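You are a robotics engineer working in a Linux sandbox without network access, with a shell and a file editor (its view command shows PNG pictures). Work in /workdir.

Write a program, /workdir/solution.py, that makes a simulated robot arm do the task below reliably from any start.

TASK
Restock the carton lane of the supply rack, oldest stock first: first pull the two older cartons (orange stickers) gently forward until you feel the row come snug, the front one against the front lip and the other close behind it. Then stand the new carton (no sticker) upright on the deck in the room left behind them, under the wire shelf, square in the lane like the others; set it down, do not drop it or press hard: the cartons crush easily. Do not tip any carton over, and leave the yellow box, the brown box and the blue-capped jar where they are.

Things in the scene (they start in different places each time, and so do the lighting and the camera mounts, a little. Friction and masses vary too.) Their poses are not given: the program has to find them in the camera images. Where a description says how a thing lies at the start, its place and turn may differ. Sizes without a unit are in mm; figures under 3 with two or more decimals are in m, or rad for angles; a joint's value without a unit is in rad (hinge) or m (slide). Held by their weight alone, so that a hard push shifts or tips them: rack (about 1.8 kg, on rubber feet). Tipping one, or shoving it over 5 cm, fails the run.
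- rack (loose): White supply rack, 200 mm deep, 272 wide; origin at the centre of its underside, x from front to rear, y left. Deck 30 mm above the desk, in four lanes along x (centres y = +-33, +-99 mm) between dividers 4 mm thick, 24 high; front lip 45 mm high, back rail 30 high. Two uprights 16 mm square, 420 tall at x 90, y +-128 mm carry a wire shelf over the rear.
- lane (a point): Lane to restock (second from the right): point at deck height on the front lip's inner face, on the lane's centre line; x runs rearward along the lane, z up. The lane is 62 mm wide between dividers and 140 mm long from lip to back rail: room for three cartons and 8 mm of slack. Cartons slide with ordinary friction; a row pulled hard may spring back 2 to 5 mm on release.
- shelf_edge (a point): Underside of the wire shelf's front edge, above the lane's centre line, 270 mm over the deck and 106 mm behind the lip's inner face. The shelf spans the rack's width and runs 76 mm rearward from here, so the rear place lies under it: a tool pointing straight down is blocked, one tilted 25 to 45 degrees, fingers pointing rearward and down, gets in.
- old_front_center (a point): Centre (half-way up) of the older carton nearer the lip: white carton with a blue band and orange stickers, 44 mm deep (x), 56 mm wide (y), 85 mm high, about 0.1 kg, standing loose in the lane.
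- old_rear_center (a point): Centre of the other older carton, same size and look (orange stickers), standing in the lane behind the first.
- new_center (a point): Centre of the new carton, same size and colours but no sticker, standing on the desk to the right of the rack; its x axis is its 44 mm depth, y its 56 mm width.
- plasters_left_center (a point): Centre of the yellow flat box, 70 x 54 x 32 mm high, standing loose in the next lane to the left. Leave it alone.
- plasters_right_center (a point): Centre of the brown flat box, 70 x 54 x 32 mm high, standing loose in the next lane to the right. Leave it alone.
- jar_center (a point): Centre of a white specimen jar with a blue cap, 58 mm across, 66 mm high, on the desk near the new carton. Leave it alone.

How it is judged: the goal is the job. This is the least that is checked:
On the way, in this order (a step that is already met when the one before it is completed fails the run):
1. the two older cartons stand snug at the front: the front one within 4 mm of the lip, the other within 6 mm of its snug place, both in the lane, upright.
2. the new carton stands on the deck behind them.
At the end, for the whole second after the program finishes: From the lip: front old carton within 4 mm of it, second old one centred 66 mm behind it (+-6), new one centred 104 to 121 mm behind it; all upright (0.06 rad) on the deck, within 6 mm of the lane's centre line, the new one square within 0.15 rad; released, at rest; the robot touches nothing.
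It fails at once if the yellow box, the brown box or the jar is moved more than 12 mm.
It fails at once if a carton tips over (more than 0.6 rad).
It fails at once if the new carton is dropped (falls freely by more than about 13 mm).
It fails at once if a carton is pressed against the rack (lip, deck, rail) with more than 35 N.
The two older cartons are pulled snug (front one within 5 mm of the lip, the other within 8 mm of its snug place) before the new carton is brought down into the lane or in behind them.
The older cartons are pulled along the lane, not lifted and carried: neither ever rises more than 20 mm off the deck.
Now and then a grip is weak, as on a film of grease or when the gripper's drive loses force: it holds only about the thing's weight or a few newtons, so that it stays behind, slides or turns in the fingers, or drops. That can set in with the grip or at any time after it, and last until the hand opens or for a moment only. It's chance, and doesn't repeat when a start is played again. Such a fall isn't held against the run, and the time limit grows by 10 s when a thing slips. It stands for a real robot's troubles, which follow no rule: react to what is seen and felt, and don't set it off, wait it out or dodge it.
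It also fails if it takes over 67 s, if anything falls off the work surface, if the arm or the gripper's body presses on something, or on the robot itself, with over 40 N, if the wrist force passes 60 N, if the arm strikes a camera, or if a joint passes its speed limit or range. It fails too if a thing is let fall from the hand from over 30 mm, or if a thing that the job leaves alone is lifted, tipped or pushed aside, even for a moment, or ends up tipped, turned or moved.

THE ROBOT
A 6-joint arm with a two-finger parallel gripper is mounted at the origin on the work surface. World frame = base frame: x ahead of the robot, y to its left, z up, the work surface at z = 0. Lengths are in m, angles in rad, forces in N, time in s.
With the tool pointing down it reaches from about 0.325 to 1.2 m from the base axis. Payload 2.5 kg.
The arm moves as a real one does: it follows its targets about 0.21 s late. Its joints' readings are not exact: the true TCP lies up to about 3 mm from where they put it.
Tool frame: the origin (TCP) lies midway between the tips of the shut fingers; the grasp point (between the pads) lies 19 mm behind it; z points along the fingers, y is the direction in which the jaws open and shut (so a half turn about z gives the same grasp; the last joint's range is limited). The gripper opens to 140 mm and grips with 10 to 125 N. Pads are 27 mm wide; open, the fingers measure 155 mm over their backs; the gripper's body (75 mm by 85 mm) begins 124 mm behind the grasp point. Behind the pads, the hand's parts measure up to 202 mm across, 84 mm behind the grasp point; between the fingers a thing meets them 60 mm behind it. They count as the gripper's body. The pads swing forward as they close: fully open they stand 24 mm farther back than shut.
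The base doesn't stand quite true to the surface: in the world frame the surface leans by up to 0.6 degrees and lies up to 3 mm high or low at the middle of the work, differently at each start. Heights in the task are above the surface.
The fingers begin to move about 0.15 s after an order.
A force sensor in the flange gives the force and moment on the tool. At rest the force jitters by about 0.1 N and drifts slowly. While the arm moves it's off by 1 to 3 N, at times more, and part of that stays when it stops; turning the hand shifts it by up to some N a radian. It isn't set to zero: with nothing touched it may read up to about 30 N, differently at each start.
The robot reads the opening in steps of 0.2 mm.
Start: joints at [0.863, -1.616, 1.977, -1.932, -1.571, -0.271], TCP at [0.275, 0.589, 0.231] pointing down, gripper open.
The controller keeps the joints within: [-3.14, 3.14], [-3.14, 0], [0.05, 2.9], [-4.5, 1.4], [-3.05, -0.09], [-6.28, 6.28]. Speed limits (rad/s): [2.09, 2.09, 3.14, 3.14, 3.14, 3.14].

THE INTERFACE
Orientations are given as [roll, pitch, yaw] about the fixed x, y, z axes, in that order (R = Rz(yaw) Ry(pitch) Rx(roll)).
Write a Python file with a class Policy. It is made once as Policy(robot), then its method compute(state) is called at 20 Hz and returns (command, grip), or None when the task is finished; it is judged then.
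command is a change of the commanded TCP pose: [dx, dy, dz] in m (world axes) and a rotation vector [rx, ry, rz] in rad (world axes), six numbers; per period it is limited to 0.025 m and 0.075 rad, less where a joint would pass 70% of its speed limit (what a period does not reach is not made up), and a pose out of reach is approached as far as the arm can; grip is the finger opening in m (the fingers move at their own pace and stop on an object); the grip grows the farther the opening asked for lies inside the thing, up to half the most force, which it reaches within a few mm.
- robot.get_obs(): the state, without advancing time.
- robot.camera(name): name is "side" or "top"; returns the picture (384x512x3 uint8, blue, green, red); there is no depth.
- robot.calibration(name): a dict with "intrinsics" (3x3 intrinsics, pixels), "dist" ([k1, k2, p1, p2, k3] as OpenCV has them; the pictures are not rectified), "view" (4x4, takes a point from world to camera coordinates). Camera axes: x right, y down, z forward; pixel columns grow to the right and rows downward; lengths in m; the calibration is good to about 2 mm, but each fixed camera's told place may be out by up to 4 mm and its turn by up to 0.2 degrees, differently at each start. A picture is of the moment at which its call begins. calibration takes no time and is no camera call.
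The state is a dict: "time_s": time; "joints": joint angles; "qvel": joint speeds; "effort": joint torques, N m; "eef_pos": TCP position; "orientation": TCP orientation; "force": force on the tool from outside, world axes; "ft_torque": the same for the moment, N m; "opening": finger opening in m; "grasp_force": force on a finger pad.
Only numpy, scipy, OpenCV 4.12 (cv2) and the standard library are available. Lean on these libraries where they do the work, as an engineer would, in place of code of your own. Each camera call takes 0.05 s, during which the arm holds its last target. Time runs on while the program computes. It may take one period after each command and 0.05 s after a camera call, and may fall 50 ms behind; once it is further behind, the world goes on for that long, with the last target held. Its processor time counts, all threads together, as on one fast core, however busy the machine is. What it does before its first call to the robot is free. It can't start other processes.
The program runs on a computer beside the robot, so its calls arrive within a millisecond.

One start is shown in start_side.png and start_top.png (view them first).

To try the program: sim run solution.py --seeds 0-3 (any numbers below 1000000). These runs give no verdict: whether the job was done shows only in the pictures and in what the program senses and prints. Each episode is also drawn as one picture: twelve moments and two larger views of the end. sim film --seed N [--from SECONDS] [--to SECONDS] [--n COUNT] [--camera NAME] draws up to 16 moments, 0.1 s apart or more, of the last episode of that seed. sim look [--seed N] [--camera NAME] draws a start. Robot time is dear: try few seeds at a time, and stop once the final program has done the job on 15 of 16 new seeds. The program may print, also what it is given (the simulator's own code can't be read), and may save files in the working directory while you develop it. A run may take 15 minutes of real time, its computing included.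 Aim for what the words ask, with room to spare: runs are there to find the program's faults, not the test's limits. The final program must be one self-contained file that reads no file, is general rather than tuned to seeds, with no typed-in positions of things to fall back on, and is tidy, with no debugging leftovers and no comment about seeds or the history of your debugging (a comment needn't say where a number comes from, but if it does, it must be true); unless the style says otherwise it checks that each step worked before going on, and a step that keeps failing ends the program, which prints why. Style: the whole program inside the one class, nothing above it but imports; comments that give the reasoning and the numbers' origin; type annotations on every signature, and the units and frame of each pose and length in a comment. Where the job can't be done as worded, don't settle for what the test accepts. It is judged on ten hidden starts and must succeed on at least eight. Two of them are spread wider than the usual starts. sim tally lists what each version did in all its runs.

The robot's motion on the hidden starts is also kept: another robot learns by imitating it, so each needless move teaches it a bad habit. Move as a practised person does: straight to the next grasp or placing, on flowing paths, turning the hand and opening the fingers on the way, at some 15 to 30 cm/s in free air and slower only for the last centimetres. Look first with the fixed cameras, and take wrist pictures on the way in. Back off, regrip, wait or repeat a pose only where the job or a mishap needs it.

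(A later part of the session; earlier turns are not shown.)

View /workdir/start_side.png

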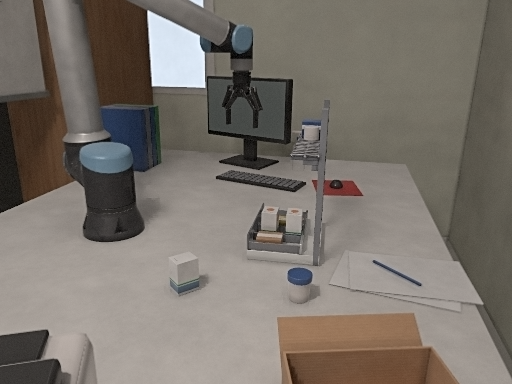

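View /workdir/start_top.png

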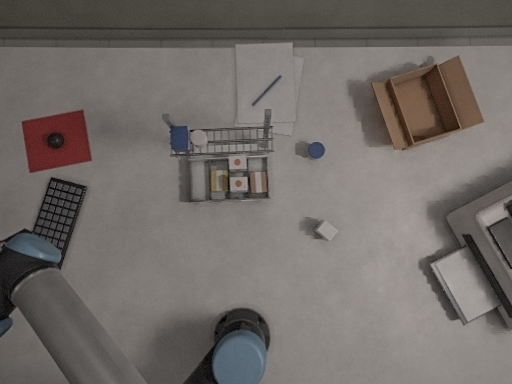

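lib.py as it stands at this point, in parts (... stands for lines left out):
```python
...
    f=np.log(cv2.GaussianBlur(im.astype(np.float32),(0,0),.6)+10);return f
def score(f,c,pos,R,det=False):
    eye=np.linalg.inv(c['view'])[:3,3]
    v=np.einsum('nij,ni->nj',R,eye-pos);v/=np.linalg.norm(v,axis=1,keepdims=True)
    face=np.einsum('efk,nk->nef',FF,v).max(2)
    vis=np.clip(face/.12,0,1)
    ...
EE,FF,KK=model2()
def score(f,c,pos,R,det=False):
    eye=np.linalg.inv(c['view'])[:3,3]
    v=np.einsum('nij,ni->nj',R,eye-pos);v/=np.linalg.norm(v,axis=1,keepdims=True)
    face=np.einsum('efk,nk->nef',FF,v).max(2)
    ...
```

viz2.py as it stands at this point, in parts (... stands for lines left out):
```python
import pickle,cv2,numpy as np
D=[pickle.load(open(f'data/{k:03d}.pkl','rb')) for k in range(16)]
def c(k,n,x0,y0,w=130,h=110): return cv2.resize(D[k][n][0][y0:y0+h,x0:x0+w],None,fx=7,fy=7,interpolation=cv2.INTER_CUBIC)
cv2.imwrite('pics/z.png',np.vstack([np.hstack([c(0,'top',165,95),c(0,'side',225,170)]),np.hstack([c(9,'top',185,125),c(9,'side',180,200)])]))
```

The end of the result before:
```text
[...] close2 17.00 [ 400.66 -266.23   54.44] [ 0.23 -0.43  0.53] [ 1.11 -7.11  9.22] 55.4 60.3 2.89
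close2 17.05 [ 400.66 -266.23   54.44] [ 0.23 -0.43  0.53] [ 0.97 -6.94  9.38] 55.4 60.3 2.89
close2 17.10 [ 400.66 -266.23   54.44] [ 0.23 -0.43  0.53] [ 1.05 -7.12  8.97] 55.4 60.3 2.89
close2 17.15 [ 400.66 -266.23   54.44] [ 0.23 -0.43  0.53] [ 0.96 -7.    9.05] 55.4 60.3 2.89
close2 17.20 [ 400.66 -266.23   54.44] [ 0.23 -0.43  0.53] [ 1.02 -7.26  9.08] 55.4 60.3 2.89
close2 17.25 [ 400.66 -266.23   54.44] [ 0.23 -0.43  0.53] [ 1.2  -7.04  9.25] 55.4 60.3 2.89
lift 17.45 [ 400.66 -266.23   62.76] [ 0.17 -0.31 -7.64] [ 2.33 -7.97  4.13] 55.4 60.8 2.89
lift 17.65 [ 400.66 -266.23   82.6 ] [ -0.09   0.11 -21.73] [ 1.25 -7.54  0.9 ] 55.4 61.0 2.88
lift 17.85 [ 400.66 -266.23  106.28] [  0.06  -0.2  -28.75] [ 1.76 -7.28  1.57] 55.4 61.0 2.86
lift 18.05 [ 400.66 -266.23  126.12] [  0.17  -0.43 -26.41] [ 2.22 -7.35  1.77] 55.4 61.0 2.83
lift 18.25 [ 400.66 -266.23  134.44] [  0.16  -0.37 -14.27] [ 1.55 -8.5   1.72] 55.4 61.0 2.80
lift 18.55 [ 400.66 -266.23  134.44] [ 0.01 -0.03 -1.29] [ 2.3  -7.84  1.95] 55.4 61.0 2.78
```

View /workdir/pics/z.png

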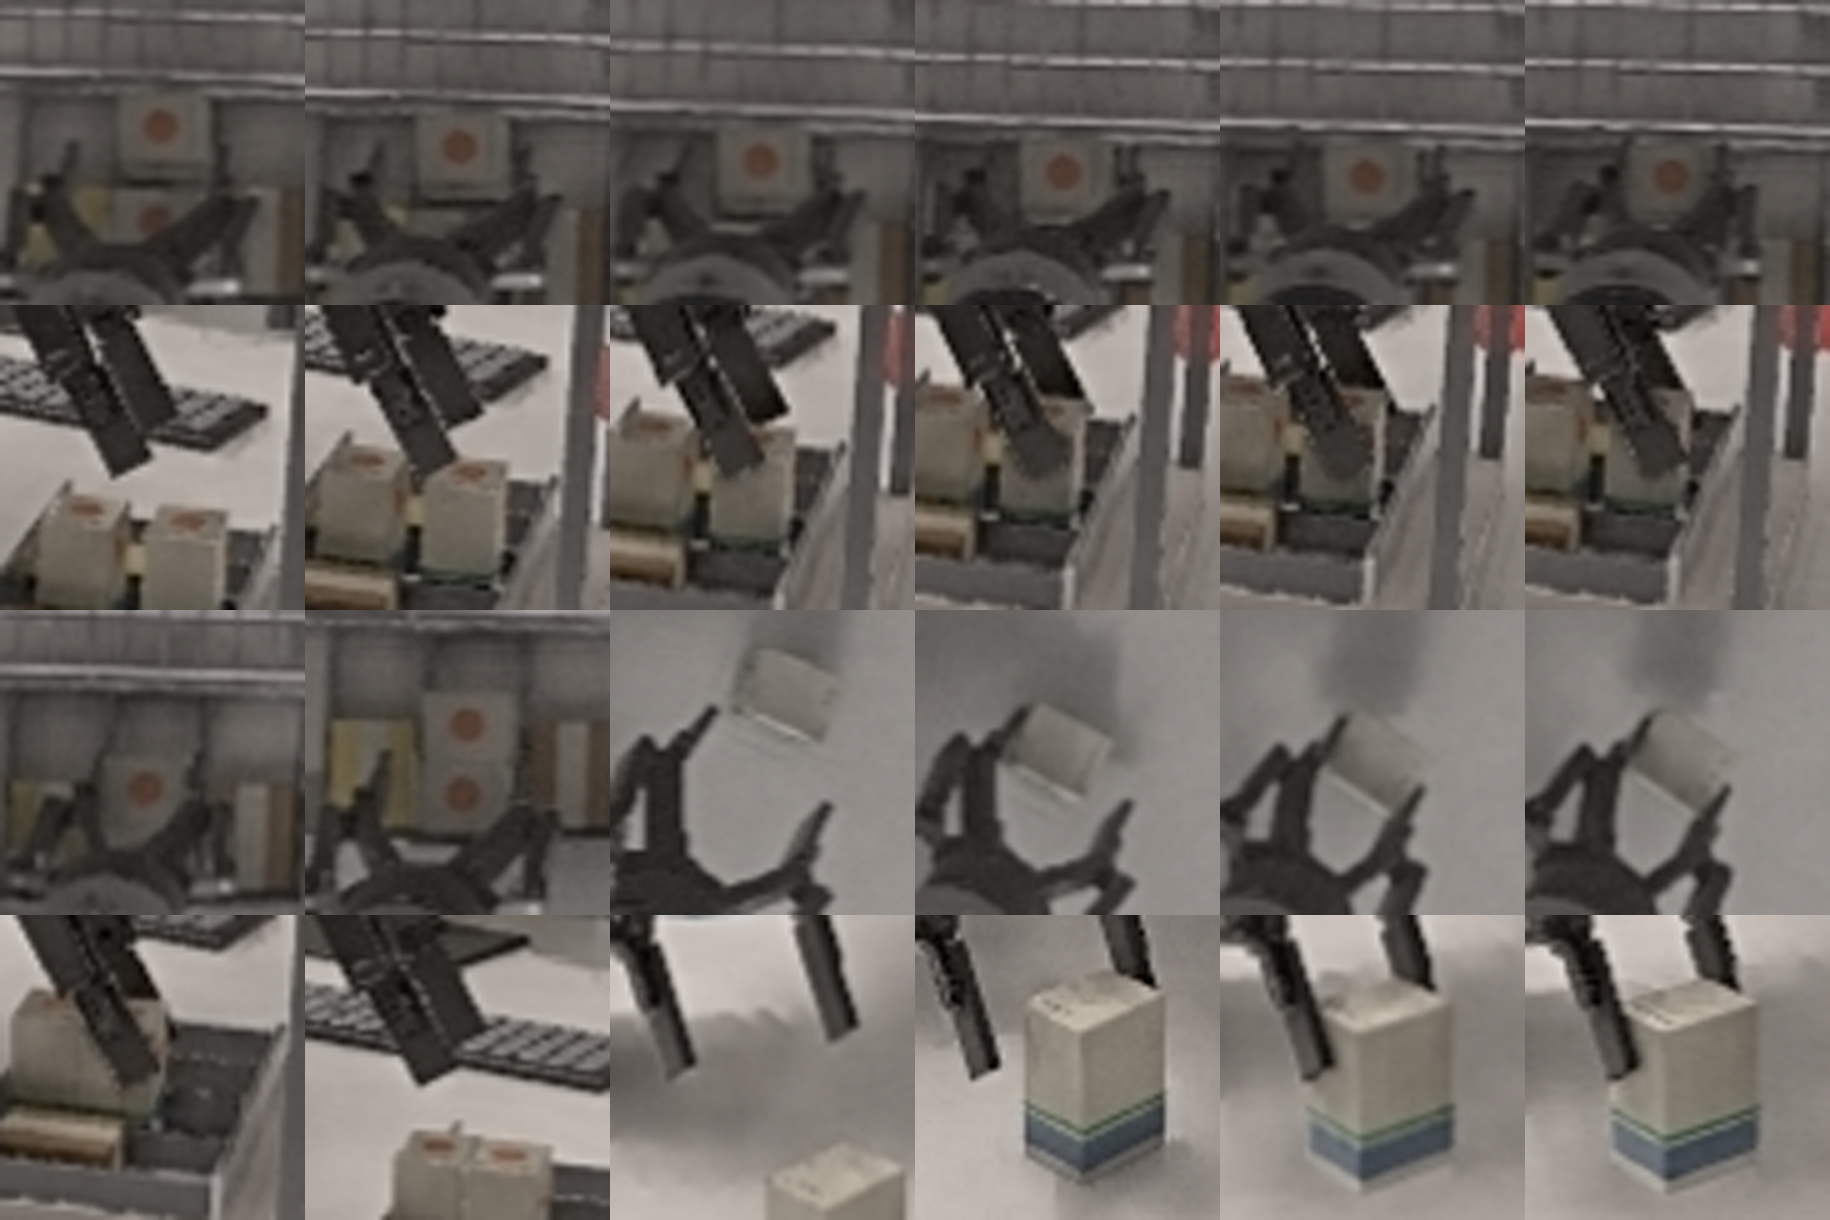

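```bash
cd /workdir; cat > solution.py <<'E'
import itertools
from types import SimpleNamespace
from typing import Any, Callable, Generator, Iterator, Optional, Sequence

import cv2
import numpy as np
from scipy.optimize import differential_evolution
from scipy.spatial.transform import Rotation


class Policy:
    """Restock the carton lane: pull the old row snug, then stand the new carton behind it.

    Units are m, rad, N and s throughout. Frames:
      world   the robot's base frame, as its joints report it.
      lane    origin on the lip's inner face at deck height, x rearward, y left, z up.
      carton  origin at its centre, x its depth, y its width, z its height.
    Each camera sees the world shifted by some mm, more than the lane's 3 to 4 mm of
    play, so both shifts are measured: seen = world + shift (top_shift, side_shift).

    A hand pose is [x, y, z, yaw, tilt]: the grasp point (world), the heading of the
    fingers and their lean from straight down. The jaws always shut horizontally.
    A carton pose is [x, y, z, yaw, pitch, roll] of its centre (world).
    """

    DT = 0.05

    # Sizes from the task description.
    CARTON = np.array([0.044, 0.056, 0.085])
    DECK = 0.030                 # deck over the desk
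    SNUG = np.array([0.022, 0.066])  # lane x of the old cartons' centres when snug
    PLACE = 0.114                # lane x midway between the row's back (88) and the rail (140)
    TCP_AHEAD = 0.019            # TCP ahead of the grasp point
    # The shelf with its brackets and goods, and the two uprights: [low, high] corner, lane.
    OBSTACLES = np.array([[[0.106, -0.103, 0.270], [0.182, 0.169, 0.360]],
                          [[0.130, -0.103, 0.240], [0.182, -0.087, 0.270]],
                          [[0.178, -0.103, -0.030], [0.194, -0.087, 0.390]],
                          [[0.178, 0.153, -0.030], [0.194, 0.169, 0.390]]])

    # Grasp point in the carton frame. High, so that the fingertips pass 13 mm over the
    # flat boxes; rearward, so that the tilted pads keep 6 mm from the carton in front.
    GRASP = np.array([0.012, 0.0, 0.026])
    OPEN = 0.084                 # 14 mm free on either side of a carton
    GRIP_PULL = 0.054            # measured: about 34 N, so that the carton cannot turn
    GRIP_CARRY = 0.0544          # about 23 N: ample for 1 N of weight, and gentler
    CARRY = 0.050                # carried underside over the deck: clears boxes, lip and jar
    FREE, NEAR = 0.28, 0.12      # speeds in free air and with the fingers beside a thing
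    ACCEL = 0.8
    TRIES = 4

    class Abort(Exception):
        """A step failed for good; the message says why."""

    def __init__(self, robot: Any) -> None:
        cv2.setNumThreads(1)
        self.lines, self.faces, self.roles = self._carton_model()
        self.robot = robot
        self.calib = {name: robot.calibration(name) for name in ("top", "side")}
        self.state = robot.get_obs()
        self.cmd = self._hand(self.state)    # hand pose commanded
        self.sent = self.cmd.copy()
        self.grip = self.OPEN
        self.top_shift = np.zeros(3)         # world axes
        self.side_gap = np.zeros(3)          # side_shift - top_shift, world axes
        self.lane_seen = np.zeros(3)         # lane origin as the top camera sees it
        self.lane_yaw = 0.0
        self.steps = self._job()

    def compute(self, state: dict) -> Optional[tuple[np.ndarray, float]]:
        """Advance the job by one period and send the change of the commanded pose."""
        self.state = state
        try:
            next(self.steps)
        except StopIteration:
            return None
        except self.Abort as reason:
            print(f"Stopped: {reason}")
            return None
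        old, new = self._tool(self.sent), self._tool(self.cmd)
        move = self.cmd[:3] - self.sent[:3] + self.TCP_AHEAD * (new[:, 2] - old[:, 2])
        self.sent = self.cmd.copy()
        return np.r_[move, Rotation.from_matrix(new @ old.T).as_rotvec()], self.grip

    # ------------------------------------------------------------------ the job

    def _job(self) -> Iterator[None]:
        top, side = self._shoot("top"), self._shoot("side")
        row = self._find_lane(top, side)
        carton = self._find_carton(top, side)
        yield from self._reach_row(row[1])
        for _ in range(self.TRIES):
            yield from self._pull_row()
            if (yield from self._leave_row(carton)):
                break
            print("The row is not snug: pulling again.")
            yield from self._follow([self._clear_of_lane()])
            yield from self._wait(0.25)
            row = self._find_lane(self._shoot("top"), self._shoot("side"))
            yield from self._enter(self._lane_grasp(row[1], self.cmd[4]))
        else:
            raise self.Abort("the old cartons would not stay snug")
        yield from self._close(self.GRIP_CARRY)
        held = yield from self._carry()
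        if held is None:
            raise self.Abort("slip")
        if not (yield from self._lower(held)):
            raise self.Abort("blocked")
        yield from self._release()
        yield from self._follow([(self._back(self.cmd, 0.09), self.NEAR, 0.0)])
        yield from self._wait(0.15)

    def _reach_row(self, rear_x: float) -> Iterator[None]:
        """Sweep from the start to the rear old carton (lane x), sighting the hand on the way."""
        for tilt in np.radians([35, 32, 29, 26]):
            if self._reachable(self._lane_grasp(self.SNUG[1] - 0.005, tilt)[None]):
                break
        grasp = self._lane_grasp(rear_x, tilt)
        # Off the rack's front left corner the top camera sees the fingertips on bare desk.
        sight = np.r_[self._world([-0.075, 0.15, 0.17]), grasp[3:]]
        path = self._plan([(sight, self.FREE, 0.10), (self._back(grasp, 0.11), self.FREE, 0.05),
                           (grasp, self.NEAR, 0.0)])
        moment = np.linalg.norm(path[:, :3] - sight[:3], axis=1).argmin() + 2
        for i, pose in enumerate(path):
            if i == moment:
                self._sight_fingers(self._shoot("top"))
            self.cmd = pose - np.r_[self.top_shift, 0, 0] * np.clip((i - moment) / 8, 0, 1)
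            yield

    def _pull_row(self) -> Iterator[None]:
        """Grip the rear carton and slide it, and the one in front, until the lip is felt."""
        for _ in range(self.TRIES):
            yield from self._close(self.GRIP_PULL)
            snug = yield from self._slide()
            yield from self._release()
            if snug:
                return
            print("The old carton slipped in the fingers: gripping it again.")
            yield from self._wait(0.3)
            shot = self._shoot("top")
            sticker = self._sticker_at(shot, 0.05)
            if sticker is None:
                return
            yield from self._follow([(self._lane_grasp(sticker[0], self.cmd[4]), 0.08, 0.0)])
        raise self.Abort("the old carton keeps slipping")

    def _slide(self) -> Generator[None, None, bool]:
        """One pull. True once the row is felt snug, False if the carton slips first."""
        if not self._holding():
            return False
        shot = self._shoot("top")
        sticker, hand = self._sticker_at(shot, 0.015), self._in_lane(shot.hand[:3])
        if sticker is None:
            sticker = hand - self.GRASP
        # The gripped carton is centred between the pads, which fixes the sideways shift.
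        self.top_shift += self._lane_axes()[:, 1] * (sticker[1] - hand[1])
        lead = hand[0] - sticker[0]
        rest = self._force()
        goal = self._in_lane(self.cmd[:3]) + [0, 0, 0.0005]  # undo the pads' closing swing
        for i in itertools.count(1):
            force = self._force() - rest
            left = goal[0] - lead - self.SNUG[1]
            # Sliding takes 1 to 3 N with the sensor's error; the lip adds 8 N per mm.
            if left > 0.004:
                drag = min(force[0], 3.0)
            elif i == 1:
                drag = 0.0
            if force[0] > drag + 4.0:
                yield from self._ease_off(0, 0.0006)
                return True
            if left < -0.007 or not self._holding():
                return False
            if i % 6 == 0 and left > 0.004:
                shot = self._shoot("top")
                sticker = self._sticker_at(shot, 0.03)
                if sticker is not None and abs(
                        self._in_lane(shot.hand[:3])[0] - sticker[0] - lead) > 0.004:
                    return False
            goal[0] -= self.DT * np.clip(6.0 * (left - 0.002), 0.010, min(0.02 * i, 0.06))
            goal[1] -= np.clip(goal[1], -0.0005, 0.0005)
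            goal[2] += 2e-5 * max(force[2] - 1.0, 0.0)  # ride on the deck without pressing
            self.cmd[:3] = self._world(goal)
            yield

    def _leave_row(self, carton: np.ndarray) -> Generator[None, None, bool]:
        """Withdraw and go on to the new carton, unless the row is seen not to be snug."""
        out = (self._back(self.cmd, 0.11), 0.2, 0.04)
        grasp = self._choose_grasp(carton, out[0])
        checked = False
        for self.cmd in self._plan([out, *self._way_in(grasp)]):
            # From this height on the near finger no longer hides the stickers.
            if not checked and self._in_lane(self._hand(self.state)[:3])[2] > 0.135:
                checked = True
                row = self._row_from_side(self._shoot("side"), self.SNUG)
                if row is None or np.any(row - self.SNUG > [0.0035, 0.0045]):
                    return False
            yield
        return True

    def _carry(self) -> Generator[None, None, Optional[np.ndarray]]:
        """Lift the carton and bring it in from the right, over its place.

        Returns how it sits in the hand (see _look_held), or None if it slipped.
        """
        way = self._way_to_lane(self.cmd)
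        path = self._plan(way)
        entry = np.linalg.norm(path[:, :3] - way[1][0][:3], axis=1).argmin()
        start = self.cmd[2]
        lifted = False
        for i, self.cmd in enumerate(path):
            if not self._holding():
                return None
            rising = not lifted and self._hand(self.state)[2] > start + 0.022
            if rising or i == entry:
                lifted = True
                if self._look_held() is None:
                    return None
            yield
        yield
        return self._look_held()

    def _lower(self, held: np.ndarray) -> Generator[None, None, bool]:
        """Lower the carton into its place until the deck is felt. False if it is blocked."""
        def over(height: float) -> np.ndarray:
            return self._lane_grasp(self.PLACE, self.cmd[4], height, held)

        yield from self._follow([(over(0.036), 0.08, 0.0)])
        # Slow past the tops of the rail (30 mm) and dividers (24 mm), and onto the deck.
        path = self._plan([(over(0.021), 0.02, 0.0), (over(0.004), 0.04, 0.0),
                           (over(-0.007), 0.009, 0.0)])
        deck = over(0.0)[2]
        yield from self._feel_down(path)
        return self._hand(self.state)[2] < deck + 0.006

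    # ------------------------------------------------------------------ hand and arm

    def _feel_down(self, path: np.ndarray) -> Generator[None, None, bool]:
        """Follow a descending path until something bears the carton; True if it did."""
        recent = [self._force()[2]] * 8
        for self.cmd in path:
            yield
            recent = recent[1:] + [self._force()[2]]
            # A rise within 0.4 s is contact; the sensor's own errors creep more slowly.
            if recent[-1] - np.median(recent[:4]) > 3.0:
                yield from self._ease_off(2, 0.0003)
                return True
        return False

    def _ease_off(self, axis: int, back: float) -> Iterator[None]:
        """Stop at a contact: cancel the lead of the command along a lane axis."""
        along = self._lane_axes()[:, axis]
        self.cmd = self.cmd.copy()
        self.cmd[:3] += along * ((self._hand(self.state) - self.cmd)[:3] @ along + back)
        yield from self._wait(0.1)

    def _close(self, grip: float) -> Iterator[None]:
        """Shut the fingers on a carton, giving way sideways if it is met off centre."""
        for self.grip in (0.072, 0.066, 0.062, 0.059, 0.057, 0.0555):
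            yield
        self.grip = grip
        rest = self._force()
        for i in range(12):
            yield
            push = (self._force() - rest)[1]
            if abs(push) > 3.0:
                self.cmd[:3] += self._lane_axes()[:, 1] * np.clip(4e-5 * push, -0.0007, 0.0007)
            elif i >= 3 and self._holding():
                return

    def _release(self) -> Iterator[None]:
        """Open the fingers and wait until they are off the carton."""
        self.grip = self.OPEN - 0.006
        for _ in range(15):
            yield
            if self.state["opening"] > 0.060:
                self.grip = self.OPEN
                return
        raise self.Abort("the fingers do not open")

    def _holding(self) -> bool:
        """Whether the pads are pressing on something of a carton's width."""
        return self.state["grasp_force"] > 5.0 and abs(self.state["opening"] - 0.0555) < 0.003

    def _force(self) -> np.ndarray:
        """Wrist force in lane axes, not zeroed."""
        return self.state["force"] @ self._lane_axes()

    def _wait(self, seconds: float) -> Iterator[None]:
        for _ in range(round(seconds / self.DT)):
            yield

    def _follow(self, way: Sequence[tuple]) -> Iterator[None]:
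        for self.cmd in self._plan(way):
            yield

    def _enter(self, grasp: np.ndarray) -> Iterator[None]:
        yield from self._follow(self._way_in(grasp))

    # ------------------------------------------------------------------ paths
    # A way is a list of (hand pose, speed towards it, radius by which its corner is cut).

    def _way_in(self, grasp: np.ndarray) -> list[tuple]:
        return [(self._back(grasp, 0.10), self.FREE, 0.04), (grasp, self.NEAR, 0.0)]

    def _way_to_lane(self, grasp: np.ndarray) -> list[tuple]:
        """Up, over to the right of the rack, then sideways in between the row and the upright."""
        hover = self._lane_grasp(self.PLACE + 0.005, grasp[4], self.CARRY)
        hover[3] = self._nearest_turn(hover[3], grasp[3])
        lift, entry = grasp.copy(), hover.copy()
        lift[2] = hover[2] + 0.005
        entry[:3] += self._lane_axes() @ [0.0, -0.14, 0.005]
        return [(lift, 0.2, 0.04), (entry, self.FREE, 0.06), (hover, 0.18, 0.0)]

    def _clear_of_lane(self) -> tuple:
        """A waypoint in front of the rack from which both cameras see the lane."""
        return np.r_[self._world([-0.04, 0.0, 0.20]), self.cmd[3:]], 0.2, 0.0

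    def _choose_grasp(self, carton: np.ndarray, start: np.ndarray) -> np.ndarray:
        """The plainest grasp that the elbow reaches and that keeps the hand off the rack.

        The carton is the same after a half turn, so it can be taken from either face.
        """
        facing = self._nearest_turn(carton[3], self.lane_yaw, np.pi)
        around = facing - np.pi * np.sign(facing - self.lane_yaw)
        options = []
        for yaw, tilt in itertools.product((facing, around), np.radians([35, 32, 29, 40, 45])):
            grasp = np.r_[carton[:3] + self._turn(yaw) @ self.GRASP, yaw, tilt]
            stops = [start] + [w[0] for w in self._way_in(grasp) + self._way_to_lane(grasp)]
            poses = np.linspace(stops[:-1], stops[1:], 8).reshape(-1, 5)
            if self._reachable(poses):
                room = self._clearance(poses)
                if room > 0.006:
                    return grasp
                options.append((room, grasp))
        room, grasp = max(options, key=lambda option: option[0], default=(-1.0, None))
        if room < -0.004:
            raise self.Abort("no way to grasp the new carton clear of the rack")
        return grasp

    def _clearance(self, poses: np.ndarray) -> float:
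        """Least distance between the shelf or uprights and the hand, taken as spheres."""
        # Tool frame about the grasp point: (y, z, radius) of pads, knuckles, body and wrist.
        balls = np.array([(s * y, z, r) for s in (-1, 1) for y, z, r in
                          ((0.040, 0.005, 0.016), (0.045, -0.040, 0.020), (0.060, -0.084, 0.022))]
                         + [(0, z, 0.043) for z in (-0.14, -0.165, -0.19)]
                         + [(0, z, 0.050) for z in (-0.22, -0.25, -0.28, -0.31, -0.34)])
        centres = poses[:, None, :3] + balls[:, :2] @ self._tool(poses)[:, :, 1:].swapaxes(1, 2)
        points = self._in_lane(centres)[:, :, None]
        gap = points - np.clip(points, self.OBSTACLES[:, 0], self.OBSTACLES[:, 1])
        return float((np.linalg.norm(gap, axis=-1) - balls[:, 2:]).min())

    def _reachable(self, poses: np.ndarray) -> bool:
        """The elbow's 2.9 rad limit is what binds, with the hand tilted near the base."""
        elbow = self._joints(poses)[:, 2]
        return bool(np.all((elbow > 0.3) & (elbow < 2.87)))

    def _joints(self, poses: np.ndarray) -> np.ndarray:
        """Joint angles along a path of hand poses, those of the wrist up to a constant.

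        The link lengths are a UR10e's, which reproduce the start pose with a 243 mm tool.
        """
        upper, fore, tool = 0.6127, 0.57155, self._tool(poses)
        wrist = poses[:, :3] - (0.11655 + 0.243 - self.TCP_AHEAD) * tool[:, :, 2]
        pan = np.arctan2(wrist[:, 1], wrist[:, 0]) - np.arcsin(
            np.minimum(0.17415 / np.hypot(wrist[:, 0], wrist[:, 1]), 1.0))
        out, across, _ = self._turn(pan).transpose(2, 0, 1)
        link = np.cross(across, tool[:, :, 2])
        link /= np.linalg.norm(link, axis=1, keepdims=True)
        end = wrist + 0.11985 * link
        reach, height = (end * out).sum(1), end[:, 2] - 0.1807
        elbow = np.arccos(np.clip(
            (reach**2 + height**2 - upper**2 - fore**2) / (2 * upper * fore), -1, 1))
        lift = -np.arctan2(height, reach) - np.arctan2(fore * np.sin(elbow),
                                                       upper + fore * np.cos(elbow))
        bend = np.arctan2(link[:, 2], -(link * out).sum(1)) - lift - elbow
        swing = np.arccos((across * tool[:, :, 2]).sum(1))
        spin = np.arctan2((link * tool[:, :, 0]).sum(1), (link * tool[:, :, 1]).sum(1))
        return np.unwrap(np.c_[pan, lift, elbow, bend, swing, spin], axis=0)

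    def _plan(self, way: Sequence[tuple]) -> np.ndarray:
        """Hand poses, one per period, from the commanded pose along a way, rest to rest."""
        scale = np.array([1, 1, 1, 0.22, 0.22])  # m per rad: turns stay under 1.3 rad/s
        stops = np.array([self.cmd] + [w[0] for w in way]) * scale
        legs = np.diff(stops, axis=0)
        lengths = np.linalg.norm(legs, axis=1) + 1e-9
        points, speeds = [stops[:1]], [[0.0]]
        u = np.linspace(0, 1, 21)[1:, None]
        for i, (_, speed, radius) in enumerate(way):
            cut = min(radius, 0.48 * lengths[i:i + 2].min()) if i + 1 < len(way) else 0.0
            corner = stops[i + 1]
            before = corner - legs[i] * cut / lengths[i]
            points.append(points[-1][-1] * (1 - u) + before * u)
            speeds.append(np.full(len(u), speed))
            if cut:
                after = corner + legs[i + 1] * cut / lengths[i + 1]
                points.append(before * (1 - u)**2 + corner * 2 * u * (1 - u) + after * u**2)
                speeds.append(speed + (way[i + 1][1] - speed) * u[:, 0])
        points, speeds = np.vstack(points), np.concatenate(speeds)
        step = np.linalg.norm(np.diff(points, axis=0), axis=1) + 1e-9
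        bend = np.linalg.norm(np.diff(np.diff(points, axis=0) / step[:, None], axis=0), axis=1)
        speeds[1:-1] = np.minimum(speeds[1:-1], np.sqrt(
            self.ACCEL * (step[1:] + step[:-1]) / 2 / (bend + 1e-9)))
        # The controller drops what passes 70 % of a joint's speed limit: plan for 58 %.
        limits = 0.58 * np.array([2.09, 2.09, 3.14, 3.14, 3.14, 3.14])
        least = (np.abs(np.diff(self._joints(points / scale), axis=0)) / limits).max(1)
        speeds[1:] = np.minimum(speeds[1:], step / (least + 1e-12))
        speeds[-1] = 0.0
        # Greatest speeds that the acceleration allows, forward and then backward.
        gain = 2 * self.ACCEL * np.r_[0, step.cumsum()]
        square = gain + np.minimum.accumulate(speeds**2 - gain)
        square = np.minimum.accumulate((square + gain)[::-1])[::-1] - gain
        speeds = np.sqrt(np.maximum(square, 1e-6))
        times = np.r_[0, (2 * step / (speeds[1:] + speeds[:-1])).cumsum()]
        ticks = np.linspace(0, times[-1], int(times[-1] / self.DT) + 2)[1:]
        return np.stack([np.interp(ticks, times, axis) for axis in (points / scale).T], axis=1)

    # ------------------------------------------------------------------ frames

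    @staticmethod
    def _turn(yaw: Any, pitch: Any = 0.0, roll: Any = 0.0) -> np.ndarray:
        """Rz(yaw) Ry(pitch) Rx(roll), for single angles or arrays of them."""
        angles = np.stack(np.broadcast_arrays(roll, pitch, yaw), axis=-1)
        return Rotation.from_euler("xyz", angles).as_matrix()

    @staticmethod
    def _nearest_turn(angle: float, near: float, period: float = 2 * np.pi) -> float:
        return near + (angle - near + period / 2) % period - period / 2

    def _tool(self, pose: np.ndarray) -> np.ndarray:
        """The tool's axes (columns, world) at one or many hand poses."""
        return self._turn(pose[..., 3], -pose[..., 4], np.pi)

    def _hand(self, state: dict) -> np.ndarray:
        """The measured hand pose."""
        _, pitch, yaw = state["orientation"]
        fingers = Rotation.from_euler("xyz", state["orientation"]).as_matrix()[:, 2]
        return np.r_[state["eef_pos"] - self.TCP_AHEAD * fingers, yaw, -pitch]

    def _back(self, pose: np.ndarray, distance: float) -> np.ndarray:
        """A hand pose drawn back along the fingers."""
        return pose - np.r_[distance * self._tool(pose)[:, 2], 0, 0]

    def _lane_axes(self) -> np.ndarray:
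        return self._turn(self.lane_yaw)

    def _world(self, point: Any) -> np.ndarray:
        """Lane to world."""
        return np.asarray(point) @ self._lane_axes().T + self.lane_seen - self.top_shift

    def _in_lane(self, point: np.ndarray) -> np.ndarray:
        """World to lane."""
        return (point + self.top_shift - self.lane_seen) @ self._lane_axes()

    def _lane_grasp(self, x: float, tilt: float, height: float = 0.0,
                    held: Sequence[float] = (0.0, 0.0, 0.0)) -> np.ndarray:
        """Hand pose that holds a carton upright at lane x, its underside height over the deck."""
        offset = self._turn(0.0, -held[2]) @ (self.GRASP - [held[0], 0.0, held[1]])
        point = self._world(offset + [x, 0.0, height + self.CARTON[2] / 2])
        return np.r_[point, self._nearest_turn(self.lane_yaw, self.cmd[3]), tilt + held[2]]

    # ------------------------------------------------------------------ pictures

    def _shoot(self, name: str) -> SimpleNamespace:
        """A picture with its calibration and the hand pose at that moment.

        It is kept as log intensity, so that contrasts and colours hold in light and shade.
        """
        hand = self._hand(self.robot.get_obs())
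        picture = cv2.GaussianBlur(self.robot.camera(name).astype(np.float32), (0, 0), 0.6)
        calib = self.calib[name]
        return SimpleNamespace(log=cv2.log(picture + 10.0), hand=hand, K=calib["intrinsics"],
                               k1=calib["dist"][0], dist=calib["dist"], view=calib["view"],
                               eye=np.linalg.inv(calib["view"])[:3, 3])

    @staticmethod
    def _project(shot: SimpleNamespace, points: np.ndarray) -> np.ndarray:
        """Seen world points to pixels (these lenses have only the first distortion term)."""
        local = (points.reshape(-1, 3) @ shot.view[:3, :3].T + shot.view[:3, 3]).T
        flat = local[:2] / local[2]
        flat *= 1 + shot.k1 * (flat[0]**2 + flat[1]**2)
        pixels = flat.T * np.diag(shot.K)[:2] + shot.K[:2, 2]
        return np.ascontiguousarray(pixels, np.float32).reshape(*points.shape[:-1], 2)

    @staticmethod
    def _unproject(shot: SimpleNamespace, pixels: np.ndarray, height: float) -> np.ndarray:
        """Pixels to the seen world points at a known height."""
        flat = cv2.undistortPoints(pixels.reshape(-1, 1, 2), shot.K, shot.dist).reshape(-1, 2)
        rays = np.c_[flat, np.ones(len(flat))] @ shot.view[:3, :3]
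        return shot.eye + rays * (height - shot.eye[2]) / rays[:, 2:]

    def _rectify(self, shot: SimpleNamespace, points: np.ndarray) -> np.ndarray:
        """The picture resampled on a grid of seen world points."""
        return cv2.remap(shot.log, self._project(shot, points), None, cv2.INTER_CUBIC,
                         borderMode=cv2.BORDER_REPLICATE)

    @staticmethod
    def _grid(xs: Any, ys: Any, zs: Any) -> np.ndarray:
        return np.stack(np.meshgrid(xs, ys, zs, indexing="ij"), axis=-1).squeeze()

    @staticmethod
    def _peak(places: np.ndarray, scores: np.ndarray) -> float:
        """Where the scores peak, refined by a parabola."""
        i = int(np.clip(scores.argmax(), 1, len(scores) - 2))
        low, mid, high = scores[i - 1:i + 2]
        return places[i] + (places[1] - places[0]) * np.clip(
            0.5 * (high - low) / max(2 * mid - low - high, 1e-9), -1, 1)

    def _lines(self, shot: SimpleNamespace, ends: np.ndarray) -> tuple[np.ndarray, ...]:
        """Contrast across, colour along and pixel length of lines (poses, lines, 2 ends, 3).

        The root of the contrast, capped, lets many faint edges outvote a single hard one.
        """
        pixels = self._project(shot, ends)
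        along = pixels[:, :, 1] - pixels[:, :, 0]
        length = np.hypot(along[..., 0], along[..., 1]) + 1e-6
        across = along[..., ::-1] * np.float32([0.8, -0.8]) / length[..., None]
        spots = pixels[:, :, 0] + np.linspace(0.1, 0.9, 8, dtype=np.float32).reshape(8, 1, 1, 1) * along
        left, right = (cv2.remap(shot.log, (spots + s * across).reshape(8 * len(ends), -1, 2), None,
                                 cv2.INTER_LINEAR, borderMode=cv2.BORDER_REPLICATE)
                       .reshape(2, 4, *length.shape, 3).mean(1) for s in (1, -1))
        step = np.sqrt(np.einsum("...c,...c", left - right, left - right) / 3)
        return np.sqrt(np.minimum(step, 0.3)).mean(0), (left + right).mean(0) / 2, length

    @staticmethod
    def _best_fit(score: Callable, low: Any, high: Any, rounds: int) -> tuple[np.ndarray, float]:
        """Parameters within bounds that maximise a score over rows of parameters."""
        found = differential_evolution(
            lambda columns: -score(columns.T), list(zip(low, high)), popsize=16, maxiter=rounds,
            mutation=(0.3, 0.8), recombination=0.9, tol=0, polish=False, vectorized=True,
            updating="deferred", seed=1)
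        return found.x, -found.fun

    # ------------------------------------------------------------------ finding the lane

    def _stickers(self, top: SimpleNamespace) -> np.ndarray:
        """Seen world centres of the small round orange spots, the clearest first."""
        orange = top.log[..., 2] - top.log[..., 1]
        ring = cv2.circle(np.zeros((11, 11), np.uint8), (5, 5), 5, 1)  # a sticker is 7 px across
        core = cv2.GaussianBlur(orange, (0, 0), 1.8)
        spot = core - cv2.dilate(orange, ring)
        peaks = np.argwhere((spot == cv2.dilate(spot, np.ones((9, 9), np.uint8))) & (spot > 0.06))
        pixels = []
        for v, u in sorted(peaks, key=lambda peak: -spot[tuple(peak)]):
            patch = cv2.getRectSubPix(orange, (9, 9), (float(u), float(v)))
            m = cv2.moments(np.maximum(patch - (patch.min() + patch.max()) / 2, 0))
            pixels.append((u - 4 + m["m10"] / m["m00"], v - 4 + m["m01"] / m["m00"]))
        if not pixels:
            return np.zeros((0, 3))
        return self._unproject(top, np.array(pixels), self.DECK + self.CARTON[2])

    def _sticker_at(self, top: SimpleNamespace, within: float) -> Optional[np.ndarray]:
        """Lane position of the rearmost sticker that is near the fingers, if any."""
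        spots = self._in_lane(self._stickers(top) - self.top_shift)
        off = np.abs(spots - self._in_lane(top.hand[:3]) + self.GRASP)
        near = spots[(off[:, 0] < within) & (off[:, 1] < 0.012)]
        return near[near[:, 0].argmax()] if len(near) else None

    def _find_lane(self, top: SimpleNamespace, side: SimpleNamespace) -> np.ndarray:
        """Locate the lane; returns the lane x of the front and the rear old carton."""
        pairs = [pair for pair in itertools.combinations(self._stickers(top)[:5], 2)
                 if 0.038 < np.linalg.norm(pair[0] - pair[1]) < 0.105]
        if not pairs:
            raise self.Abort("the two stickered cartons are not to be seen")
        front, rear = sorted(pairs[0], key=lambda spot: spot[0])
        middle = np.r_[(front + rear)[:2] / 2, self.DECK]
        # Lip, rail and shelf wires all run across the lane: averaged along the right
        # direction they give the sharpest profile.
        grid = self._grid(np.arange(-0.12, 0.2, 0.0015), np.arange(-0.11, 0.175, 0.003), 0.024)
        yaws = np.arctan2(*(rear - front)[1::-1]) + np.arange(-0.12, 0.121, 0.01)
        self.lane_yaw = self._peak(yaws, np.array([
            (np.diff(self._rectify(top, grid @ turn.T + middle).mean((1, 2)))**2).sum()
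            for turn in self._turn(yaws)]))
        # The cartons nearly fill the lane's width, so they mark its centre line. The side
        # camera tells how far behind the lip they are, and so where the lip is from above.
        axis = self._lane_axes()[:, 0]
        half = (rear - front) @ axis / 2
        self.lane_seen, self.side_gap = middle - 0.07 * axis, np.zeros(3)
        row = self._row_from_side(side, 0.07 + np.array([-half, half]), 0.04)
        if row is None:
            raise self.Abort("the side camera does not find the old cartons")
        slide = (0.07 - row.mean()) * axis
        self.lane_seen += slide
        self.side_gap -= slide
        return row.mean() + np.array([-half, half])

    def _row_from_side(self, side: SimpleNamespace, guess: np.ndarray,
                       span: float = 0.012) -> Optional[np.ndarray]:
        """Lane x of the old cartons, sought near a guess; refreshes side_gap as well."""
        axes, origin = self._lane_axes(), self.lane_seen + self.side_gap
        row, heights = [], []
        for x in guess:
            grid = self._grid(x + np.arange(-0.03, 0.0301, 0.001), 0.0,
                              self.CARTON[2] + np.arange(-0.02, 0.0201, 0.001))
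            patch = self._rectify(side, grid @ axes.T + origin)
            orange = patch[..., 2] - (patch[..., 0] + patch[..., 1]) / 2
            # From here a top sticker is an ellipse of about 22 by 8 mm on a white face.
            spot = (cv2.GaussianBlur(orange, (0, 0), sigmaX=2, sigmaY=5)
                    - cv2.GaussianBlur(orange, (0, 0), sigmaX=5, sigmaY=10))[15:-15, 7:-7]
            i, j = np.unravel_index(spot.argmax(), spot.shape)
            if spot[i, j] < 0.015:
                return None
            row.append(self._peak(grid[15:-15, 0, 0], spot[:, j]))
            heights.append(self._peak(grid[0, 7:-7, 2], spot[i]) - self.CARTON[2])
        # Upright edges of the rack's near side: the near post's corners and the lip's end.
        corners = [(0.178, -0.103), (0.194, -0.103)]
        eye = (side.eye - origin) @ axes
        if abs(eye[0] - 0.186) > 0.08:
            corners.append((0.194 if eye[0] > 0.186 else 0.178, -0.087))
        ends = np.array([[(x, y, z), (x, y, z + 0.1)] for x, y in corners for z in (0.01, 0.11, 0.28)]
                        + [[(-0.004, -0.103, z), (-0.004, -0.103, z + 0.035)] for z in (-0.03, 0.005)] * 2)
        slides = np.arange(-span, span, 0.0005)
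        contrast = self._lines(side, ends @ axes.T + origin + slides[:, None, None, None] * axes[:, 0])[0]
        slide = self._peak(slides, contrast.mean(1))
        self.side_gap = self.side_gap + axes @ [slide, 0.0, np.mean(heights)]
        return np.array(row) - slide

    def _sight_fingers(self, top: SimpleNamespace) -> None:
        """Measure top_shift by matching the dark fingertips with where the joints put them."""
        pitch, half = 0.0005, 200
        tool, gap = self._tool(top.hand), self.state["opening"] / 2
        # The pads hang on 100 mm links, which draws them back 24 mm when fully open.
        tip = self.TCP_AHEAD - 0.1 + np.sqrt(0.1**2 - (gap - 0.005)**2)
        steps = np.arange(-half, half + 1) * pitch
        patch = self._rectify(top, top.hand[:3] + self._grid(steps, steps, 0.0)).mean(2)

        def outline(length: float, margin: float) -> np.ndarray:
            mask = np.zeros_like(patch)
            for sign in (-1, 1):
                box = self._grid([-0.0135 - margin, 0.0135 + margin],
                                 sign * np.array([gap - margin, gap + 0.0075 + margin]),
                                 [tip - length, tip + margin]).reshape(-1, 3) @ tool.T
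                flat = self._unproject(top, self._project(top, box + top.hand[:3]), top.hand[2])
                cells = np.rint((flat - top.hand[:3])[:, 1::-1] / pitch + half).astype(np.int32)
                cv2.fillConvexPoly(mask, cv2.convexHull(cells), 1.0)
            return mask

        window = outline(0.012, 0.007)
        pads = cv2.GaussianBlur(outline(0.065, 0.0), (0, 0), 4)
        pads = (pads - np.average(pads, weights=window)) * window
        reach = 28  # cells: the cameras' and joints' errors add up to 14 mm at most
        match = cv2.matchTemplate(-patch, np.float32(pads[reach:-reach, reach:-reach]), cv2.TM_CCORR)
        match /= np.abs(pads).sum()
        best = np.array(np.unravel_index(match.argmax(), match.shape)) - reach
        if match.max() > 0.05 and np.abs(best).max() < reach:
            self.top_shift = np.r_[best * pitch, 0.0]
        else:
            print("The fingertips were not made out: centring by feel.")

    # ------------------------------------------------------------------ finding the carton

    def _carton_model(self) -> tuple[np.ndarray, np.ndarray, np.ndarray]:
        """Lines on a carton (carton frame), the faces each lies on, and what each should show.

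        The blue band's limits, 8.5 and 24 mm over the underside, were measured in pictures.
        """
        half, eye = self.CARTON / 2, np.eye(3)
        lines = []
        for i, sign in itertools.product((0, 1), (-1, 1)):
            face, run = sign * eye[i], half[1 - i] * eye[1 - i]
            for z, role, other in ((0.0, "edge", -eye[2]), (0.085, "edge", eye[2]),
                                   (0.0085, "edge", face), (0.024, "edge", face),
                                   (0.016, "blue", face), (0.038, "white", face),
                                   (0.065, "white", face)):
                middle = face * half + (z - half[2]) * eye[2]
                reach = run * (1.0 if role == "edge" else 0.85)
                lines.append(([middle - reach, middle + reach], [face, other], role))
        for sx, sy, sz in itertools.product((-1, 1), repeat=3):
            lines.append(([half * [sx, sy, 0], half * [sx, sy, sz]],
                          [sx * eye[0], sy * eye[1]], "edge"))
        for sy, sz in itertools.product((-1, 1), repeat=2):
            lines.append(([half * [-0.8, -0.8 * sy, sz], half * [0.8, 0.8 * sy, sz]],
                          [sz * eye[2]] * 2, "white"))
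        ends, faces, roles = zip(*lines)
        return np.array(ends), np.array(faces), np.array(roles)

    def _carton_score(self, shot: SimpleNamespace, centres: np.ndarray, turns: np.ndarray,
                      gripped: bool = False) -> np.ndarray:
        """How well cartons at these seen poses explain a picture: edges, band, plain faces."""
        sight = np.einsum("nij,ni->nj", turns, shot.eye - centres)
        sight /= np.linalg.norm(sight, axis=1, keepdims=True)
        facing = (self.faces @ sight.T).max(1).T
        outer = np.any(self.faces[:, 0] != self.faces[:, 1], axis=1)
        visible = np.clip(np.where(outer, facing / 0.12, (facing - 0.2) / 0.4), 0, 1)
        use = visible.any(0)
        if gripped:  # the fingers hide the upper half
            use &= self.lines[:, :, 2].max(1) <= 0
        ends = (turns @ self.lines[use].reshape(-1, 3).T).swapaxes(1, 2) + centres[:, None]
        contrast, colour, length = self._lines(shot, ends.reshape(len(centres), -1, 2, 3))
        blue = colour[..., 0] - colour[..., 2]
        weight = visible[:, use] * length * (blue > -0.45)  # behind brown cardboard: no vote

        def mean(values: np.ndarray, role: str) -> np.ndarray:
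            share = weight * (self.roles[use] == role)
            return (values * share).sum(1) / (share.sum(1) + 2.0)

        band = np.clip(mean(blue - mean(blue, "white")[:, None], "blue"), 0, 0.3)
        tint = np.maximum(np.abs(mean(blue, "white")) - 0.2, 0)
        return mean(contrast, "edge") - mean(contrast, "white") + 0.5 * (band - tint)

    def _rectangles(self, top: SimpleNamespace, size: np.ndarray) -> list[tuple]:
        """Likely places right of the rack for the top of a box: (seen centre, yaw, score)."""
        pitch = 0.003
        grid = self._grid(np.arange(-0.28, 0.36, pitch), np.arange(-0.70, -0.11, pitch),
                          size[2] - self.DECK) @ self._lane_axes().T + self.lane_seen
        patch = self._rectify(top, grid)
        grey = patch.mean(2)
        slope = np.gradient(grey)
        yaws = np.arange(18) * np.pi / 18
        scores = np.zeros((len(yaws), *grey.shape), np.float32)
        for k, yaw in enumerate(yaws):
            normal = np.array([np.cos(yaw), np.sin(yaw)])
            run = normal * [-1, 1] * 0.42 * size[:2].mean() / pitch
            line = cv2.line(np.zeros((31, 31), np.uint8), np.rint((15 - run[::-1][::-1] * [-1, -1]) * 16).astype(int),
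                            np.rint((15 - run) * 16).astype(int), 255, 1, cv2.LINE_AA, 4)
            edge = cv2.filter2D(np.float32(slope[0] * normal[0] + slope[1] * normal[1]), -1,
                                np.float32(line / line.sum()))
            edge = np.sqrt(np.minimum(np.abs(edge), 0.075))
            # Such edges bound the depth of a box at this yaw and the width of one across it.
            for axis, sign in itertools.product((0, 1), (-1, 1)):
                dx, dy = sign * normal * size[axis] / 2 / pitch
                scores[k - 9 * axis] += cv2.warpAffine(
                    edge, np.float32([[1, 0, dy], [0, 1, dx]]), grey.shape[::-1]) / 4
        best = scores.max(0) * (cv2.blur(np.ptp(patch, axis=2), (9, 9)) < 0.35)
        peaks = np.argwhere((best == cv2.dilate(best, np.ones((9, 9), np.uint8))) & (best > 0))
        return [(grid[i, j] - [0, 0, size[2] / 2], yaws[scores[:, i, j].argmax()] + self.lane_yaw,
                 best[i, j]) for i, j in sorted(peaks, key=lambda peak: -best[tuple(peak)])[:20]]

    def _find_carton(self, top: SimpleNamespace, side: SimpleNamespace) -> np.ndarray:
        """The new carton's pose as the top camera sees it.

        White on a pale desk, it is faint from above: the top camera proposes places,
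        the side camera picks one, and the pose is fitted to both.
        """
        nudges = self._grid(np.arange(-2, 3) * 0.003, 0.0, np.arange(-2, 3) * 0.003).reshape(-1, 3)
        votes = []
        for centre, yaw, strength in self._rectangles(top, self.CARTON):
            turns = self._turn(np.repeat([yaw, yaw + np.pi / 2], len(nudges)))
            places = centre + self.side_gap + np.tile(nudges, (2, 1))
            votes.append((self._carton_score(side, places, turns).max() + strength, centre, yaw))
        _, centre, yaw = max(votes, key=lambda vote: vote[0])

        def score(fit: np.ndarray) -> np.ndarray:
            """Rows of x, y, yaw and the side camera's leftover shift in x and z."""
            places, turns = np.c_[fit[:, :2], np.full(len(fit), centre[2])], self._turn(fit[:, 2])
            shift = self.side_gap + np.insert(fit[:, 3:], 1, 0.0, axis=1)
            return self._carton_score(top, places, turns) + self._carton_score(side, places + shift, turns)

        span = np.array([0.008, 0.008, 0.3, 0.005, 0.006])
        starts = [np.r_[centre[:2], yaw + quarter, 0, 0] for quarter in (0, np.pi / 2)]
        fit, quality = max((self._best_fit(score, start - span, start + span, 14) for start in starts),
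                           key=lambda result: result[1])
        if quality < 0.3:
            raise self.Abort("the new carton is not to be seen")
        return np.r_[fit[:2], centre[2], fit[2], 0.0, 0.0]

    def _look_held(self) -> Optional[np.ndarray]:
        """How the carton sits in the hand, or None if it is not about where it was gripped.

        Returns its offset from the intended grip, along the hand's heading and up, and its pitch.
        """
        side = self._shoot("side")
        heading = self._turn(side.hand[3])
        origin = side.hand[:3] + self.top_shift + self.side_gap - heading @ self.GRASP

        def score(fit: np.ndarray) -> np.ndarray:
            return self._carton_score(side, origin + fit[:, :2] @ heading[:, ::2].T,
                                      self._turn(side.hand[3], fit[:, 2]), gripped=True)

        span = np.array([0.012, 0.014, 0.15])
        fit, quality = self._best_fit(score, -span, span, 14)
        if quality < 0.2 or np.any(np.abs(fit) > 0.85 * span):
            return None
        if abs(fit[2]) < 0.05:  # within the fit's scatter: the carton is as upright as it stood
            slack = np.array([0.002, 0.002, 1e-6])
            fit, _ = self._best_fit(score, fit * [1, 1, 0] - slack, fit * [1, 1, 0] + slack, 4)
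        return fit
E
python3 - <<'E'
s=open('/workdir/solution.py').read()
s=s.replace("""np.rint((15 - run[::-1][::-1] * [-1, -1]) * 16).astype(int),""","np.rint((15 + run) * 16).astype(int),")
s=s.replace("grasp = np.r_[carton[:3] + self._turn(yaw)","grasp = np.r_[carton[:3] - self.top_shift + self._turn(yaw)")
open('/workdir/solution.py','w').write(s)
E
cat > off.py <<'E'
import os;os.environ['OMP_NUM_THREADS']='1';os.environ['OPENBLAS_NUM_THREADS']='1'
from lib import *
from solution import Policy
np.set_printoptions(suppress=True,linewidth=200,precision=3)
class Rb:
    def __init__(s,d): s.d=d
    def calibration(s,n): return s.d[n][1]
    def camera(s,n): return s.d[n][0]
    def get_obs(s): return s.d['st']
if __name__=='__main__':
  out=[]
  for k,d in enumerate(D):
    p=Policy(Rb(d));t0=time.process_time();top,side=p._shoot('top'),p._shoot('side');row=p._find_lane(top,side);t1=time.process_time()
    Q=[];bf=p._best_fit
    def f(*a): r=bf(*a);Q.append(r[1]);return r
    p._best_fit=f
    c=p._find_carton(top,side);t2=time.process_time()
    p.cmd=p._lane_grasp(.066,.61);g=p._choose_grasp(c,p._back(p.cmd,.11));t3=time.process_time()
    print(k,p.lane_seen[:2],'%.3f'%p.lane_yaw,row*1e3,p.side_gap*1e3,c[:2],g[3:],np.array(Q),np.diff([t0,t1,t2,t3]))
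    out.append(np.hstack([draw(*d['top'],c[:3],Rz(c[3])),draw(*d['side'],c[:3]+p.side_gap,Rz(c[3]))]))
  out=out[-16:]
  cv2.imwrite('pics/z.png',np.vstack([np.hstack(out[i*4:i*4+4]) for i in range(4)]))
E
python3 off.py
```

View /workdir/pics/z.png

```text
0 [0.483 0.002] -0.147 [ 42.57  105.362] [-4.779  0.708  3.089] [ 0.45  -0.387] [-0.314  0.611] [0.697 0.555] [0.035 0.103 0.001]
1 [0.482 0.025] -0.118 [ 40.086 100.377] [-4.604  0.546 -0.386] [ 0.475 -0.217] [-0.093  0.611] [0.672 0.487] [0.029 0.098 0.001]
2 [0.5  0.21] 0.185 [ 34.09  104.609] [ 3.526  0.661 -6.259] [ 0.466 -0.327] [-0.356  0.611] [0.491 0.588] [0.027 0.098 0.001]
3 [0.49  0.073] 0.054 [ 33.022 111.664] [ 1.318  0.071 -4.434] [ 0.855 -0.51 ] [0.764 0.611] [0.511 0.529] [0.027 0.102 0.001]
4 [0.491 0.006] -0.122 [ 38.839 111.825] [-0.44   0.054  3.076] [ 0.575 -0.396] [-1.014  0.611] [0.51  0.398] [0.026 0.098 0.001]
5 [0.416 0.065] -0.052 [30.851 94.176] [-2.16   0.113  2.097] [ 0.572 -0.364] [-0.776  0.611] [0.496 0.676] [0.026 0.096 0.001]
6 [0.518 0.047] -0.071 [ 34.267 111.162] [-2.668  0.191  4.123] [ 0.384 -0.253] [-0.659  0.559] [0.701 0.522] [0.026 0.095 0.001]
7 [0.454 0.051] -0.013 [ 47.41  110.275] [ 3.694 -0.049  3.506] [ 0.408 -0.251] [-0.401  0.611] [0.721 0.586] [0.029 0.095 0.001]
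8 [0.511 0.2  ] 0.126 [43.804 95.426] [-1.557 -0.197 -3.708] [ 0.385 -0.372] [-0.752  0.611] [0.62  0.517] [0.029 0.096 0.001]
9 [ 0.433 -0.08 ] 0.120 [40.792 93.23 ] [-8.753 -1.058 -0.222] [ 0.6   -0.247] [0.14  0.611] [0.697 0.559] [0.029 0.096 0.001]
10 [ 0.443 -0.052] -0.100 [ 38.086 102.304] [-0.309  0.031  7.356] [ 0.551 -0.354] [-0.059  0.611] [0.521 0.374] [0.03  0.097 0.001]
11 [0.417 0.173] -0.139 [ 33.504 116.005] [ 4.173 -0.584  1.041] [ 0.562 -0.422] [-0.796  0.611] [0.562 0.473] [0.03  0.097 0.001]
12 [0.552 0.04 ] -0.085 [ 35.189 113.471] [-7.644  0.655  2.34 ] [ 0.693 -0.183] [0.118 0.611] [0.789 0.566] [0.029 0.098 0.001]
13 [0.508 0.008] -0.057 [ 31.408 114.45 ] [-5.568  0.317  1.696] [ 0.401 -0.379] [-0.336  0.611] [0.585 0.467] [0.03  0.1   0.001]
14 [0.456 0.095] 0.154 [ 41.441 105.271] [-0.397 -0.062 -4.247] [ 0.857 -0.504] [0.761 0.611] [0.583 0.486] [0.032 0.104 0.001]
15 [0.442 0.039] -0.134 [ 38.831 102.915] [ 0.175 -0.024 -2.815] [ 0.372 -0.375] [-0.434  0.611] [0.669 0.475] [0.03  0.097 0.001]
```

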